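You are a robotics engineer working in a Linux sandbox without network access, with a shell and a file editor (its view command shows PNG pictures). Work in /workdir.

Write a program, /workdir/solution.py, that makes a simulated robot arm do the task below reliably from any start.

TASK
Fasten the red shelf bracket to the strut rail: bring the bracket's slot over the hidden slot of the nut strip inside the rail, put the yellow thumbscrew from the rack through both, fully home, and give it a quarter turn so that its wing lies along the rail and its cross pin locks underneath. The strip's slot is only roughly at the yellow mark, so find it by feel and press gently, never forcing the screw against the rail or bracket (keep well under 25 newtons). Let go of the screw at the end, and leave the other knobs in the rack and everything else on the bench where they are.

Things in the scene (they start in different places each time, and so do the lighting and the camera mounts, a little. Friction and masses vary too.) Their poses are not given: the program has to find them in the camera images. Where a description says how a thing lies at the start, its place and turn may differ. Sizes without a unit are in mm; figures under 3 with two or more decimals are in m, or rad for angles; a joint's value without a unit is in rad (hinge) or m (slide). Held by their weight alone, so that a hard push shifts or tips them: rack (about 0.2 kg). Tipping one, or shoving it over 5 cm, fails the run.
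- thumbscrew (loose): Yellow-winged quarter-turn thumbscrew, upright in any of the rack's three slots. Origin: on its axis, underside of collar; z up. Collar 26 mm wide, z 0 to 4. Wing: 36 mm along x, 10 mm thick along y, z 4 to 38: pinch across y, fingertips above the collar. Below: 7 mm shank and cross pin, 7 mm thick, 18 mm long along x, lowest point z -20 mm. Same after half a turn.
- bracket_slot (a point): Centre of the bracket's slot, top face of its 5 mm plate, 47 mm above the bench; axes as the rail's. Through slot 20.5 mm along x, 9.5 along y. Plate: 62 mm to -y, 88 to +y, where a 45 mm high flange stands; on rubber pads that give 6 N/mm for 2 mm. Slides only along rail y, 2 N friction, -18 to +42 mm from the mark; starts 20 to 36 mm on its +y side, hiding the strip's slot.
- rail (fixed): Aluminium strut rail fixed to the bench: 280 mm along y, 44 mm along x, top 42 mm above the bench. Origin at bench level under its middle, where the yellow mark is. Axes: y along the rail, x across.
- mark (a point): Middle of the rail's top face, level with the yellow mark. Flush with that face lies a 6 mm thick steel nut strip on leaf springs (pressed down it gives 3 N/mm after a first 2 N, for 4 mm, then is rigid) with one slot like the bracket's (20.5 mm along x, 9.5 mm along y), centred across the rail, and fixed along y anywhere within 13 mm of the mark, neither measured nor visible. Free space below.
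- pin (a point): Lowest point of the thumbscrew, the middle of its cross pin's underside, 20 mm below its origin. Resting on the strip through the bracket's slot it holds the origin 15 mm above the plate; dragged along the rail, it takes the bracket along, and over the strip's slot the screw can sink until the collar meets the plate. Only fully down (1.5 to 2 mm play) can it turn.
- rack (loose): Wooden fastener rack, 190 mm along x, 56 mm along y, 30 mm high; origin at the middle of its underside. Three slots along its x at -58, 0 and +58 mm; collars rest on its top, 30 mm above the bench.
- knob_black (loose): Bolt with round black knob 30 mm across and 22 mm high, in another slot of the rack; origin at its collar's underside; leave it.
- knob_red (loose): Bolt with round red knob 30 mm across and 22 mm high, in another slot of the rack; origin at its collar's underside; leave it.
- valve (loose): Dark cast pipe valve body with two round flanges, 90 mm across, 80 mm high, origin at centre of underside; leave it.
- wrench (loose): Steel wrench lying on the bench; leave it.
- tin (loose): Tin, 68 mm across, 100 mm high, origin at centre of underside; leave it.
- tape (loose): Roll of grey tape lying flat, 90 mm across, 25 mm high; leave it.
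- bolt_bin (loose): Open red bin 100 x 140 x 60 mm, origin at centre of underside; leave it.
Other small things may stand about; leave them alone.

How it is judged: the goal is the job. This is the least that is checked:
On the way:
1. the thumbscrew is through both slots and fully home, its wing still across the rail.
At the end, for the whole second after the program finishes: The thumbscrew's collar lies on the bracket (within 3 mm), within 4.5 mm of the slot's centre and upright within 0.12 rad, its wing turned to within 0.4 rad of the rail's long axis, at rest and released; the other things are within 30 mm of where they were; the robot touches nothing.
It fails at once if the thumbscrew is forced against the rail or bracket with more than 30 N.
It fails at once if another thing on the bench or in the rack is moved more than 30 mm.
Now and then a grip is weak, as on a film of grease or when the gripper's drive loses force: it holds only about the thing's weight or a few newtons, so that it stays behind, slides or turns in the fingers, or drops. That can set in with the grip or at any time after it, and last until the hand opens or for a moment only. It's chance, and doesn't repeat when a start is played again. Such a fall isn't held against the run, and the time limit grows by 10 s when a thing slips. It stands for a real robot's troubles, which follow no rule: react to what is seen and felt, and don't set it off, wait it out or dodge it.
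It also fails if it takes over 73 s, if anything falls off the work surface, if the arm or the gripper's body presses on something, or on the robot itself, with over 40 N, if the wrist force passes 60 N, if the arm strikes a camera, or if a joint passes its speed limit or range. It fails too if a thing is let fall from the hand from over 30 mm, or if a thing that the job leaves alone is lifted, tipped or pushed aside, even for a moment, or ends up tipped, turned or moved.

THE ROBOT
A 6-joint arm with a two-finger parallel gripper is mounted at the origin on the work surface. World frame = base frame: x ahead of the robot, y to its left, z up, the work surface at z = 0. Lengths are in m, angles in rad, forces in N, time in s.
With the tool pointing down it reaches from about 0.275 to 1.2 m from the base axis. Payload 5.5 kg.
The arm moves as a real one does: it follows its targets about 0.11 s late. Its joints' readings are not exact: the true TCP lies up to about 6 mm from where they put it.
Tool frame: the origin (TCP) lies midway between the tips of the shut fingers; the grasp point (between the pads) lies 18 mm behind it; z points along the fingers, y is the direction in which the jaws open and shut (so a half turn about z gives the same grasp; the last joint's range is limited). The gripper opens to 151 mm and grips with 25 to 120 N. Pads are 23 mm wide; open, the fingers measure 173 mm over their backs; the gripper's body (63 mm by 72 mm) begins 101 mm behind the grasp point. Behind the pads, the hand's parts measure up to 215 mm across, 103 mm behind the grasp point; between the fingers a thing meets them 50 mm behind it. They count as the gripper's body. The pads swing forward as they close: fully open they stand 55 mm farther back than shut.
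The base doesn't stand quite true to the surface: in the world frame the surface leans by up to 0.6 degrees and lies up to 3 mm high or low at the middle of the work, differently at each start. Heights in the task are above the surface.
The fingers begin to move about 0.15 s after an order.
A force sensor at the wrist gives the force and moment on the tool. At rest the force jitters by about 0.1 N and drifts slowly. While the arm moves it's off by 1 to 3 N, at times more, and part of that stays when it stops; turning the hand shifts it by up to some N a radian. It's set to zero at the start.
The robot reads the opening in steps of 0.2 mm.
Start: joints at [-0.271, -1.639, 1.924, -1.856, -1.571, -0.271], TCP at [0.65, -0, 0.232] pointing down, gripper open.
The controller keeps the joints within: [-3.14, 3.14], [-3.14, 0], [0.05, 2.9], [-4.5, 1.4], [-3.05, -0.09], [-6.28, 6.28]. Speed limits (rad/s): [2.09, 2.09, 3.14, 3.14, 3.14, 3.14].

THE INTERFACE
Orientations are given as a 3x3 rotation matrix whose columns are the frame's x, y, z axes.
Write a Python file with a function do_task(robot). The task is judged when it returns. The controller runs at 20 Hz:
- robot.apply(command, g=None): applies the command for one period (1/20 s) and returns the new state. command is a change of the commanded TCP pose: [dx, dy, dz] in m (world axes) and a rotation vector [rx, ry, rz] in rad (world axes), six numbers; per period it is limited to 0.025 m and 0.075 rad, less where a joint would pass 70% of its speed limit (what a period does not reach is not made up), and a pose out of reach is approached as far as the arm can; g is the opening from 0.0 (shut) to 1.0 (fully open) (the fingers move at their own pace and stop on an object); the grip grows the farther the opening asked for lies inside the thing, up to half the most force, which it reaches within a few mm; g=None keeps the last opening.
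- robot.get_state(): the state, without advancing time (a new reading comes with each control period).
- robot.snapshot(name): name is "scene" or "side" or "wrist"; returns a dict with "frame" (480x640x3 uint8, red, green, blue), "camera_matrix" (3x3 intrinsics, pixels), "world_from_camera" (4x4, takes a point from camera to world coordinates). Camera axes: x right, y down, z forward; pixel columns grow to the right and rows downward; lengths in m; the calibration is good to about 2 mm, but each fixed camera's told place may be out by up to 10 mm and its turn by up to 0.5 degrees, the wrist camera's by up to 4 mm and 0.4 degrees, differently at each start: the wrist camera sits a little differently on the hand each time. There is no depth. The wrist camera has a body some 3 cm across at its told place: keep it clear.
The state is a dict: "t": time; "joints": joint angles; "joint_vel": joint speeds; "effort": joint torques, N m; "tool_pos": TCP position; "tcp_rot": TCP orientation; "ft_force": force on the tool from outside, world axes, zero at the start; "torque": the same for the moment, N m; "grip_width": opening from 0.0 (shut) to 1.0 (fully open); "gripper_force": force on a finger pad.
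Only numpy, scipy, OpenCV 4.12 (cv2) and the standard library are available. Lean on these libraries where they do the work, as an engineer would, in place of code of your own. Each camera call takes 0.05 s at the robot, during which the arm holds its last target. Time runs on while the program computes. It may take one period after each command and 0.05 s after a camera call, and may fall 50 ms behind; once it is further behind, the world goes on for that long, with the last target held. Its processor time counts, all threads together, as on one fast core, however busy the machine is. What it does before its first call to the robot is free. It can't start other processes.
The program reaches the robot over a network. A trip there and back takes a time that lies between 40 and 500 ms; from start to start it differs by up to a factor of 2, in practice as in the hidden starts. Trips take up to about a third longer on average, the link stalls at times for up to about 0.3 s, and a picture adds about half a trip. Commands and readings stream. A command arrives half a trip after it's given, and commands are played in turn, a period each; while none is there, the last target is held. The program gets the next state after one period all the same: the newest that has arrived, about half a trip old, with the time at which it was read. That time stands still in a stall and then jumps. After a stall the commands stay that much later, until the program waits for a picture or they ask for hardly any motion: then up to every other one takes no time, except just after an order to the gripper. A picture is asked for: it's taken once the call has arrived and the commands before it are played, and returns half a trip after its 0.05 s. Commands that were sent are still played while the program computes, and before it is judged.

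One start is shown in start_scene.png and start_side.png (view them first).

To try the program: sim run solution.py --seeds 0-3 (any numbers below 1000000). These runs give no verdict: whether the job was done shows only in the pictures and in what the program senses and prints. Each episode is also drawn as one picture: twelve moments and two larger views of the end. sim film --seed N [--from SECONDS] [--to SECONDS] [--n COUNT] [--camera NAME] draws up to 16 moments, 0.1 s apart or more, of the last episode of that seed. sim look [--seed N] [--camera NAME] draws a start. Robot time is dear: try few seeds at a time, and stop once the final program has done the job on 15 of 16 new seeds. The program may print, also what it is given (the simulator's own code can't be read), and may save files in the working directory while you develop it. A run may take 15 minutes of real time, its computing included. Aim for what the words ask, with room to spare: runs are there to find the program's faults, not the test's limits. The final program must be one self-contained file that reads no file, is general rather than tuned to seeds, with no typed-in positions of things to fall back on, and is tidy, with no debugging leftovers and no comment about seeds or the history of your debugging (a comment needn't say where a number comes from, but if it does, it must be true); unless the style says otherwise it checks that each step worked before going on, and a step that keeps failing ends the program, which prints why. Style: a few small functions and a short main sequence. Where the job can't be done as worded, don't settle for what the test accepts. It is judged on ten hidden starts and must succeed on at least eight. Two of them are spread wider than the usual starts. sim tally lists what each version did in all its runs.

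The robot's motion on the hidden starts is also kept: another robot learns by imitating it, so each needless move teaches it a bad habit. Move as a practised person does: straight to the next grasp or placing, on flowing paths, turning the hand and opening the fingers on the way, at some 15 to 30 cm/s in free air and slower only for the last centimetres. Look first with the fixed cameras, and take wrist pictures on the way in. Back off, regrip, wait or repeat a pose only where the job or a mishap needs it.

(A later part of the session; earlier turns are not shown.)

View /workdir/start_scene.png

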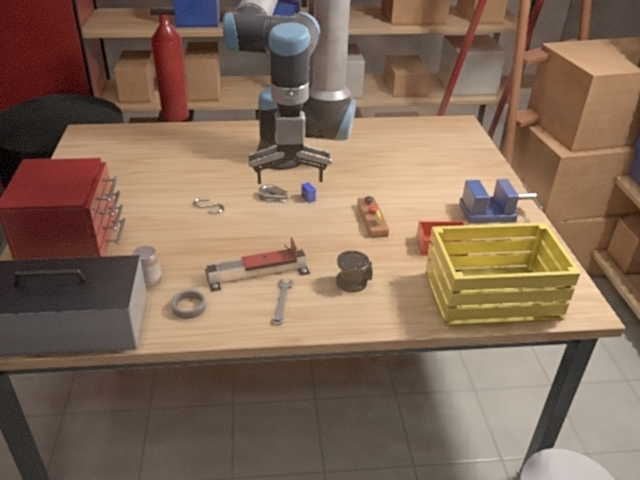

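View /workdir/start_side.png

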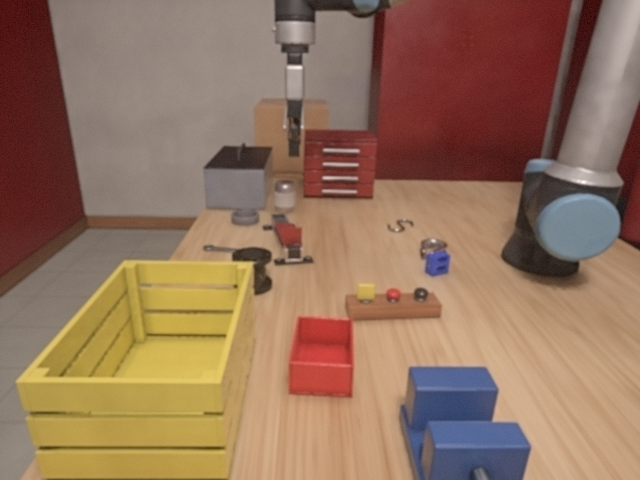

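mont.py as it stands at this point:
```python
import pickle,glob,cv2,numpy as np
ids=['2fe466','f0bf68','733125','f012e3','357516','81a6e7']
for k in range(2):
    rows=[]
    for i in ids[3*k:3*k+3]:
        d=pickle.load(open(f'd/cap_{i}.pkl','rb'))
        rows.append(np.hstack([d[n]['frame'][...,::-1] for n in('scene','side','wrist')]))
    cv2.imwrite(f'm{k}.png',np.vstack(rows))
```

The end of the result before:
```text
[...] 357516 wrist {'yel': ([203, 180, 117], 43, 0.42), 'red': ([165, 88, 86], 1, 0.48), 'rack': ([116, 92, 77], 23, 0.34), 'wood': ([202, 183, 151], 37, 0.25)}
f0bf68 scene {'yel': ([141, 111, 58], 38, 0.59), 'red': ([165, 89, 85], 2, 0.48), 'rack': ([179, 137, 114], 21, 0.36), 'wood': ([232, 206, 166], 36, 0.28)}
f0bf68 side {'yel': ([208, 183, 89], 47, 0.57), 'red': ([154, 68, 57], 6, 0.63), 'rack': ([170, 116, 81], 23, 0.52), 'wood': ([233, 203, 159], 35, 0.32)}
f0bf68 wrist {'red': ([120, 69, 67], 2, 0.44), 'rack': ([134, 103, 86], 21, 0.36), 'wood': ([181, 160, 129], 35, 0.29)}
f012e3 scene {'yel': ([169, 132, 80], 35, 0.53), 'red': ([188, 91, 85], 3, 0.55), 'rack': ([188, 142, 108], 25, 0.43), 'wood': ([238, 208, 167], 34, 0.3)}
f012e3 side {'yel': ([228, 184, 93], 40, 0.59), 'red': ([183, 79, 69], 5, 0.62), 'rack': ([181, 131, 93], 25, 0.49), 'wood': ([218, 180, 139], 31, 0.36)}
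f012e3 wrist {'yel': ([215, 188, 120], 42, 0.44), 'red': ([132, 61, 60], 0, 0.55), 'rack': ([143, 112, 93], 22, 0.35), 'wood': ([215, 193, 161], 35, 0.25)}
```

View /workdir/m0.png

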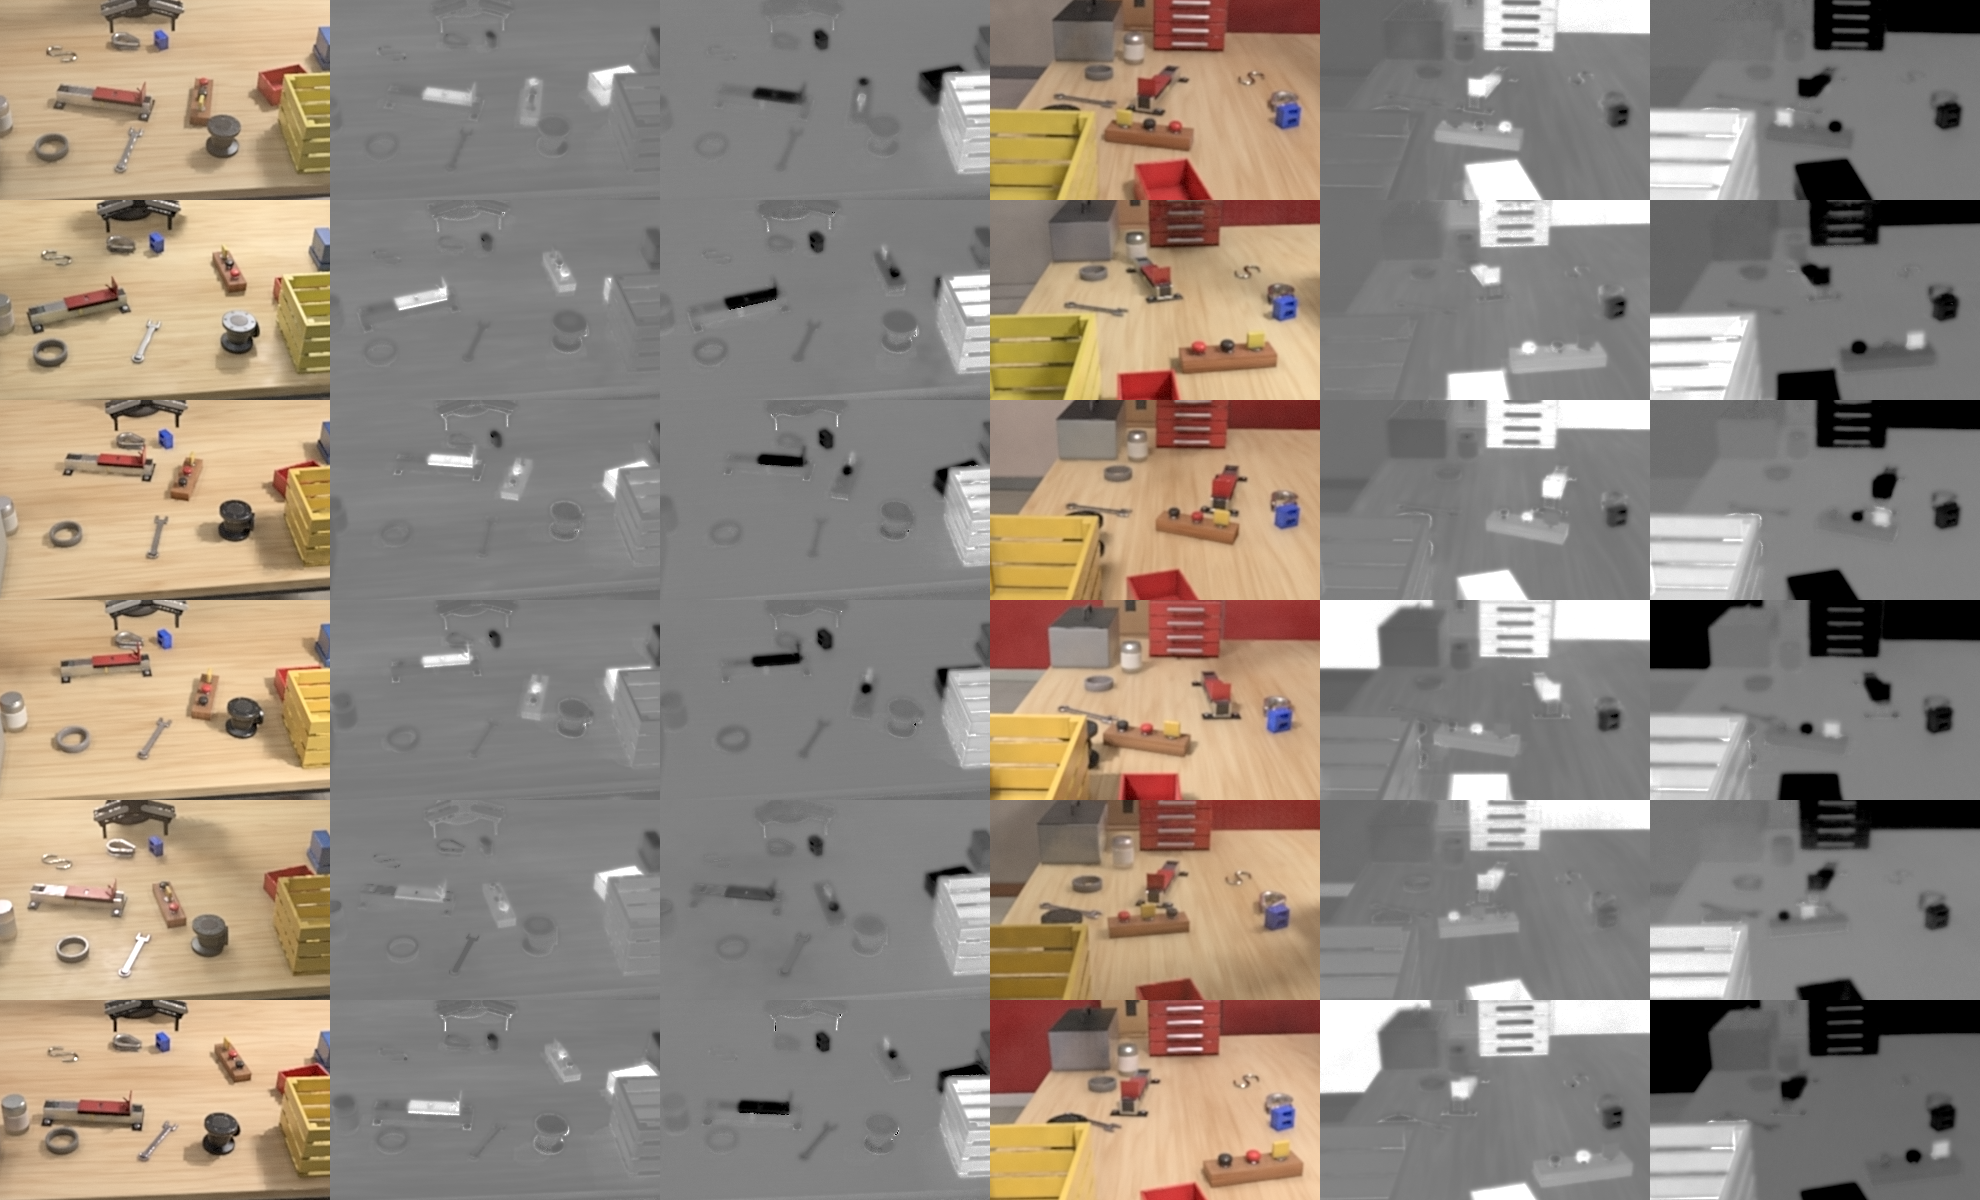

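```bash
cd /workdir; cat > base.py <<'E'
import cv2
import numpy as np
from scipy.interpolate import BSpline
from scipy.optimize import least_squares
from scipy.ndimage import map_coordinates
from scipy.spatial.transform import Rotation
cv2.setNumThreads(1)
DT=0.05
UP=np.array([0,0,1.])
def turn(yaw): return Rotation.from_rotvec(yaw*UP).as_matrix()
def nearest(yaw,to): return to+(yaw-to+np.pi/2)%np.pi-np.pi/2
class View:
    def __init__(s,shot):
        s.rgb=shot['frame'].astype(np.float32)
        s.eye=shot['world_from_camera'][:3,3]
        s.P=shot['camera_matrix']@np.linalg.inv(shot['world_from_camera'])[:3]
        l=np.log(s.rgb+8)
        warm=l[...,0]-l[...,1]; yel=2*l[...,1]-l[...,0]-l[...,2]
        s.warm=warm;s.yellow=yel
        b=s.plan(np.dstack([warm,yel]),0,np.array([.65,0,0]),(.5,.7),.01,np.nan).reshape(-1,2)
        m=np.nanmedian(b,0); s.m=m
        s.warm=warm-m[0]; s.yellow=yel-m[1]
    def pixels(s,p):
        q=p@s.P[:,:3].T+s.P[:,3]; return q[...,:2]/q[...,2:]
    def point(s,px,z):
        r=np.linalg.solve(s.P[:,:3],[*px,1]); return s.eye+r*(z-s.eye[2])/r[2]
    def plan(s,im,z,c,size,res,border=0):
        A=np.array([[res,0,c[0]-size[0]/2],[0,res,c[1]-size[1]/2],[0,0,z],[0,0,1]])
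        return cv2.warpPerspective(im,s.P@A,(round(size[0]/res),round(size[1]/res)),flags=cv2.WARP_INVERSE_MAP|cv2.INTER_LINEAR,borderValue=(border,)*4)
def find_bar(view,score,z,L,W,avoid=None,c=(.65,0),size=(.8,1.1),res=.005):
    m=view.plan(score,z,c,size,res)
    org=np.array(c)-np.array(size)/2
    if avoid is not None: cv2.circle(m,np.round((avoid[:2]-org)/res).astype(int),round(.08/res),0,-1)
    n=int((L/2+.03)/res); g=np.mgrid[-n:n+1,-n:n+1]*res
    best=(-9,)
    for yaw in np.radians(np.arange(0,180,5)):
        u=g[1]*np.cos(yaw)+g[0]*np.sin(yaw); v=-g[1]*np.sin(yaw)+g[0]*np.cos(yaw)
        d=np.maximum(abs(u)-L/2,abs(v)-W/2)
        i=np.clip(.5-d/res,0,1); o=np.clip(.5-(d-.025)/res,0,1)-i
        r=cv2.filter2D(m,-1,(i/i.sum()-o/o.sum()).astype(np.float32),borderType=cv2.BORDER_CONSTANT)
        _,mx,_,at=cv2.minMaxLoc(r)
        if mx>best[0]: best=(mx,np.r_[org+np.array(at)*res,z],yaw)
    return best
def blobs(mask,lo,hi):
    n,lab,st,c=cv2.connectedComponentsWithStats(mask.astype(np.uint8))
    return [c[i] for i in range(1,n) if lo<=st[i,4]<=hi]
def survey(scene,side):
    red=np.clip(np.minimum(-scene.yellow/.2,scene.warm/.08),0,1)
    q,plate,py=find_bar(scene,red,.047,.15,.05)
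    q2,rack,ry=find_bar(scene,np.clip(scene.warm/.1,0,1),.025,.2,.058,plate)
    wing=rack+.025*UP; ax=turn(ry)[:,0]
    for c in blobs(side.yellow>.25,40,900):
        d=side.point(c,.051)-rack
        if abs(d@ax)<.11 and abs(np.cross(ax,d)[2])<.07:
            r=side.point(c,.051)-side.eye
            t=np.cross(side.eye-rack,r)[2]/np.cross(ax,r)[2]
            wing=rack+np.clip(t,-.07,.07)*ax+.025*UP
    return q,plate,nearest(py-np.pi/2,0),q2,rack,nearest(ry,0),wing
class Arm:
    def __init__(s,robot):
        s.robot=robot; s.state=robot.get_state(); s.pos=s.state['tool_pos'].copy(); s.yaw=0.
    def step(s,pos,yaw=None,g=None):
        yaw=s.yaw if yaw is None else yaw
        s.state=s.robot.apply([*(pos-s.pos),0,0,yaw-s.yaw],g); s.pos=np.array(pos);s.yaw=yaw
    def move(s,pts,yaw=None,g=None,speed=.22):
        yaw=s.yaw if yaw is None else yaw
        pts=np.array([s.pos,*pts]); k=min(len(pts)-1,3)
        t=np.r_[[0]*k,np.linspace(0,1,len(pts)-k+1),[1]*k]
        c=BSpline(t,pts,k)(np.linspace(0,1,100)); d=np.r_[0,np.cumsum(np.linalg.norm(np.diff(c,axis=0),axis=1))]
        T=max(d[-1]/speed+.3,abs(yaw-s.yaw)/.8); y0=s.yaw
        for u in np.linspace(0,1,int(T/DT)+2)[1:]:
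            f=u*u*(3-2*u)
            s.step(np.array([np.interp(f*d[-1],d,c[:,i]) for i in range(3)]),y0+f*(yaw-y0),g)
    def hold(s,t,g=None):
        for _ in range(round(t/DT)): s.step(s.pos,g=g)
E
cat > rec.py <<'E'

import pickle as _pk, hashlib as _hl, time as _tm
class _Rec:
    def __init__(s,r): s.r=r; s.log=[]; s.shots=[]; s.marks=[]
    def get_state(s): return s.r.get_state()
    def apply(s,c,g=None):
        st=s.r.apply(c,g); s.log.append((np.array(c,float),g,st)); return st
    def snapshot(s,n):
        x=s.r.snapshot(n); s.shots.append((n,len(s.log),x,s.r.get_state())); return x
_task=do_task
def do_task(robot):
    r=_Rec(robot); np.set_printoptions(precision=4,suppress=True)
    try: _task(r)
    finally:
        h=_hl.md5([x for x in r.shots if x[0]=='scene'][0][2]['world_from_camera'].tobytes()).hexdigest()[:6]
        print('log',h); _pk.dump(dict(log=r.log,shots=r.shots),open(f'd/run_{h}.pkl','wb'))
E
cat > t.py <<'E'
from base import *
import pickle,time
np.set_printoptions(precision=3,suppress=True)
for i in ['2fe466','f0bf68','733125','f012e3','357516','81a6e7']:
    d=pickle.load(open(f'd/cap_{i}.pkl','rb')); t=time.time()
    a,b,w=View(d['scene']),View(d['side']),View(d['wrist'])
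    print(survey(a,b),round(time.time()-t,3),a.m,b.m,w.m,[w.point(c,.055) for c in blobs(w.yellow>.2,200,5000)])
E
python3 t.py | sed 's/np.float64//g; s/array//g'
```

```text
(0.6655007600784302, ([ 0.59 , -0.065,  0.047]), (-0.34906585039886595), 0.5838811993598938, ([0.58 , 0.185, 0.025]), (-0.26179938779914913), ([0.648, 0.167, 0.05 ])) 0.151 [0.127 0.07 ] [0.169 0.039] [0.111 0.063] [([0.678, 0.169, 0.055])]
(0.6781143546104431, ([ 0.63 , -0.14 ,  0.047]), (0.17453292519943298), 0.5707014203071594, ([0.515, 0.28 , 0.025]), (0.08726646259971638), ([0.445, 0.274, 0.05 ])) 0.138 [0.119 0.101] [0.134 0.096] [0.101 0.093] []
(0.7153456807136536, ([ 0.575, -0.53 ,  0.047]), (-1.5707963267948966), 0.6029072403907776, ([ 0.42 , -0.05 ,  0.025]), (1.2217304763960306), ([ 0.42, -0.05,  0.05])) 0.133 [0.147 0.08 ] [0.189 0.065] [0.116 0.073] []
(0.6383407115936279, ([0.6  , 0.395, 0.047]), (1.2217304763960306), 0.6755687594413757, ([0.645, 0.16 , 0.025]), (-0.26179938779914913), ([0.577, 0.178, 0.05 ])) 0.136 [0.145 0.081] [0.159 0.052] [0.119 0.06 ] [([0.554, 0.199, 0.055])]
(0.7228577136993408, ([0.495, 0.47 , 0.047]), (0.17453292519943298), 0.6482840776443481, ([0.61 , 0.09 , 0.025]), (0.17453292519943298), ([0.609, 0.09 , 0.05 ])) 0.134 [0.123 0.069] [0.162 0.08 ] [0.1   0.084] []
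(0.7167618870735168, ([ 0.665, -0.13 ,  0.047]), (-0.17453292519943298), 0.5336189866065979, ([0.425, 0.28 , 0.025]), (0.17453292519943298), ([0.356, 0.268, 0.05 ])) 0.136 [0.157 0.051] [0.18  0.031] [0.126 0.047] []
```

```bash
cd /workdir; python3 - <<'E'
s=open('base.py').read()
a=s.index('def find_bar'); b=s.index('class Arm')
s=s[:a]+'''def blobs(view,mask,z,lo,hi):
    n,lab,st,c=cv2.connectedComponentsWithStats(mask.astype(np.uint8))
    out=[]
    for i in np.flatnonzero(st[1:,4]>15)+1:
        p=view.point(c[i],z); depth=view.P[2]@[*p,1]
        if depth>0 and lo<st[i,4]*(depth/view.f*1000)**2<hi: out.append(p)
    return out
def find_bar(view,score,z,L,W,bonus,c=(.65,0),size=(.8,1.1),res=.005):
    m=view.plan(score,z,c,size,res)
    org=np.array(c)-np.array(size)/2
    prior=np.zeros_like(m)
    for p,v in bonus: cv2.circle(prior,np.round((p[:2]-org)/res).astype(int),round(.09/res),v,-1)
    n=int((L/2+.04)/res); g=np.mgrid[-n:n+1,-n:n+1]*res
    best=(-9,)
    for yaw in np.radians(np.arange(0,180,5)):
        u=g[1]*np.cos(yaw)+g[0]*np.sin(yaw); v=-g[1]*np.sin(yaw)+g[0]*np.cos(yaw)
        d=np.maximum(abs(u)-L/2,abs(v)-W/2)
        i=np.clip(.5-d/res,0,1); o=((d>.01)&(d<.03))*1.
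        r=cv2.filter2D(m,-1,(i/i.sum()-2*o/o.sum()).astype(np.float32),borderType=cv2.BORDER_CONSTANT)+prior
        _,mx,_,at=cv2.minMaxLoc(r)
        if mx>best[0]: best=(mx,np.r_[org+np.array(at)*res,z],yaw)
    return best
def survey(scene,side,k=.3):
    red=np.clip(np.minimum(-scene.yellow/.25,scene.warm/.1),0,1)
    reds=blobs(side,(side.yellow<-.2)&(side.warm>.2),.06,2000,9000)
    wings=blobs(side,side.yellow>.25,.051,500,2500)
    q,plate,py=find_bar(scene,red,.047,.15,.055,[(p,k) for p in reds])
    q2,rack,ry=find_bar(scene,np.clip(scene.warm/.1,0,1),.025,.2,.058,[(p,k) for p in wings]+[(plate,-1)])
    wing=rack+.025*UP; ax=turn(ry)[:,0]
    wings=[w for w in wings if np.linalg.norm(w-wing)<.13]
    if wings:
        r=min(wings,key=lambda w:np.linalg.norm(w-wing))-side.eye
        wing=wing+np.cross(side.eye-rack,r)[2]/np.cross(ax,r)[2]*ax
    return q,plate,nearest(py-np.pi/2,0),q2,rack,nearest(ry,0),wing,reds,wings
'''+s[b:]
s=s.replace("s.eye=shot","s.f=shot['camera_matrix'][0,0]; s.eye=shot")
open('base.py','w').write(s)
E
sed -i 's/print(survey.*/print(survey(a,b,0)[:7],"\\n  ",survey(a,b),blobs(w,w.yellow>.2,.055,200,2500))/' t.py;python3 t.py | sed 's/np.float64//g; s/array//g'
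```

```text
(0.8615107536315918, ([ 0.59 , -0.065,  0.047]), (-0.26179938779914935), 0.5814275741577148, ([0.6  , 0.18 , 0.025]), (-0.26179938779914913), ([0.679, 0.159, 0.05 ])) 
   (1.161510705947876, ([ 0.59 , -0.065,  0.047]), (-0.26179938779914935), 0.8814275860786438, ([0.6  , 0.18 , 0.025]), (-0.26179938779914913), ([0.679, 0.159, 0.05 ]), [([ 0.62 , -0.005,  0.06 ])], [([0.678, 0.17 , 0.051])]) [([0.678, 0.169, 0.055])]
(0.8822646737098694, ([ 0.625, -0.135,  0.047]), (0.2617993877991496), 0.568682849407196, ([0.49 , 0.285, 0.025]), (0.08726646259971638), ([0.406, 0.278, 0.05 ])) 
   (1.1822646856307983, ([ 0.625, -0.135,  0.047]), (0.2617993877991496), 0.868682861328125, ([0.49 , 0.285, 0.025]), (0.08726646259971638), ([0.406, 0.278, 0.05 ]), [([ 0.603, -0.086,  0.06 ])], [([0.409, 0.289, 0.051])]) []
(0.8322147727012634, ([ 0.445, -0.065,  0.047]), (-0.26179938779914935), 0.648257315158844, ([0.535, 0.13 , 0.025]), (-0.3490658503988655), ([0.474, 0.152, 0.05 ])) 
   (1.1322147846221924, ([ 0.445, -0.065,  0.047]), (-0.26179938779914935), 0.948257327079773, ([0.535, 0.13 , 0.025]), (-0.3490658503988655), ([0.474, 0.152, 0.05 ]), [([-0.623, -0.718,  0.06 ]), ([ 0.452, -0.001,  0.06 ])], [([0.477, 0.17 , 0.051])]) []
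(0.7748229503631592, ([ 0.455, -0.09 ,  0.047]), (0.0872664625997166), 0.7071369886398315, ([0.635, 0.165, 0.025]), (-0.26179938779914913), ([0.556, 0.186, 0.05 ])) 
   (1.0748229026794434, ([ 0.455, -0.09 ,  0.047]), (0.0872664625997166), 1.0071370601654053, ([0.635, 0.165, 0.025]), (-0.26179938779914913), ([0.556, 0.186, 0.05 ]), [([ 0.43 , -0.053,  0.06 ])], [([0.556, 0.191, 0.051])]) [([0.554, 0.199, 0.055])]
(0.7136514186859131, ([ 0.545, -0.145,  0.047]), (-0.26179938779914935), 0.70399409532547, ([0.6  , 0.09 , 0.025]), (0.17453292519943298), ([0.6 , 0.09, 0.05])) 
   (1.0136513710021973, ([ 0.545, -0.145,  0.047]), (-0.26179938779914935), 0.70399409532547, ([0.6  , 0.09 , 0.025]), (0.17453292519943298), ([0.6 , 0.09, 0.05]), [([ 0.575, -0.085,  0.06 ])], []) []
(0.8959000110626221, ([ 0.665, -0.125,  0.047]), (-0.08726646259971638), 0.5459610223770142, ([0.415, 0.28 , 0.025]), (0.08726646259971638), ([0.35 , 0.274, 0.05 ])) 
   (1.1958999633789062, ([ 0.665, -0.125,  0.047]), (-0.08726646259971638), 0.8459610342979431, ([0.415, 0.28 , 0.025]), (0.08726646259971638), ([0.35 , 0.274, 0.05 ]), [([ 0.663, -0.051,  0.06 ])], [([0.354, 0.287, 0.051])]) []
```

```bash
cd /workdir; cat > ex.py <<'E'
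def do_task(robot):
    arm=Arm(robot)
    scene,side=View(robot.snapshot('scene')),View(robot.snapshot('side'))
    _,plate,py,_,rack,ry,wing,_,_=survey(scene,side)
    arm.move([np.r_[wing[:2],.12]],ry,.27)
    robot.snapshot('wrist'); arm.hold(.5)
    w=View(robot.snapshot('wrist'))
    c=min(blobs(w,w.yellow>.15,.058,150,2500),key=lambda p:np.linalg.norm(p-wing)); print(wing,c)
    arm.move([np.r_[c[:2],.1],np.r_[c[:2],.046]],speed=.1); arm.hold(.3)
    robot.snapshot('wrist')
    arm.hold(1.2,0); robot.snapshot('wrist')
    arm.move([arm.pos+.05*UP],speed=.1); robot.snapshot('wrist')
    p=plate-turn(py)[:,1]*.013
    arm.move([arm.pos+.04*UP,np.r_[p[:2],.15]],py); robot.snapshot('wrist');arm.hold(.5); robot.snapshot('wrist')
    arm.move([np.r_[p[:2]-turn(py)[:2,0]*.025,.12]]);arm.hold(.5); robot.snapshot('wrist')
    arm.move([np.r_[p[:2],.1]]);arm.hold(.5); robot.snapshot('wrist'); robot.snapshot('side')
    arm.move([arm.pos+turn(py)[:,1]*.02],speed=.006); arm.hold(.5)
    arm.move([arm.pos+UP*.015],speed=.006); arm.hold(.5)
    arm.move([arm.pos+UP*.001],py+np.pi/2); arm.hold(.5);robot.snapshot('wrist')
E
cat base.py ex.py rec.py > dev.py; sim run dev.py --seeds 4; sim run dev.py --seeds 0
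cat > show.py <<'E'
import pickle,sys,cv2,numpy as np
d=pickle.load(open(f'd/run_{sys.argv[1]}.pkl','rb'))
im=[x[2]['frame'][...,::-1] for x in d['shots'] if x[0]=='wrist'][:12]
while len(im)%3: im.append(im[0]*0)
cv2.imwrite('m0.png',np.vstack([np.hstack(im[i:i+3]) for i in range(0,len(im),3)]))
E
python3 show.py 2fe466; cp m0.png m1.png; python3 show.py 357516
```

View /workdir/m0.png

View /workdir/m1.png

```text
seed 4: ran (22.32 s, 0.13 s of it while the program computed)
  peaks (forces smoothed over 0.04 s; joint_speed as a share of its limit): {'wrist_N': 9.74, 'joint_speed': 0.37}
  printed:
    [0.6  0.09 0.05] [0.6058 0.0929 0.058 ]
    log 357516
seed 4 drawn, picture: /workdir/pics/film_7_4.png
1 run
seed 0: ran (22.42 s, 0.14 s of it while the program computed)
  peaks (forces smoothed over 0.04 s; joint_speed as a share of its limit): {'wrist_N': 8.22, 'joint_speed': 0.37}
  printed:
    [0.6792 0.1588 0.05  ] [0.6762 0.1643 0.058 ]
    log 2fe466
seed 0 drawn, picture: /workdir/pics/film_8_0.png
1 run
```

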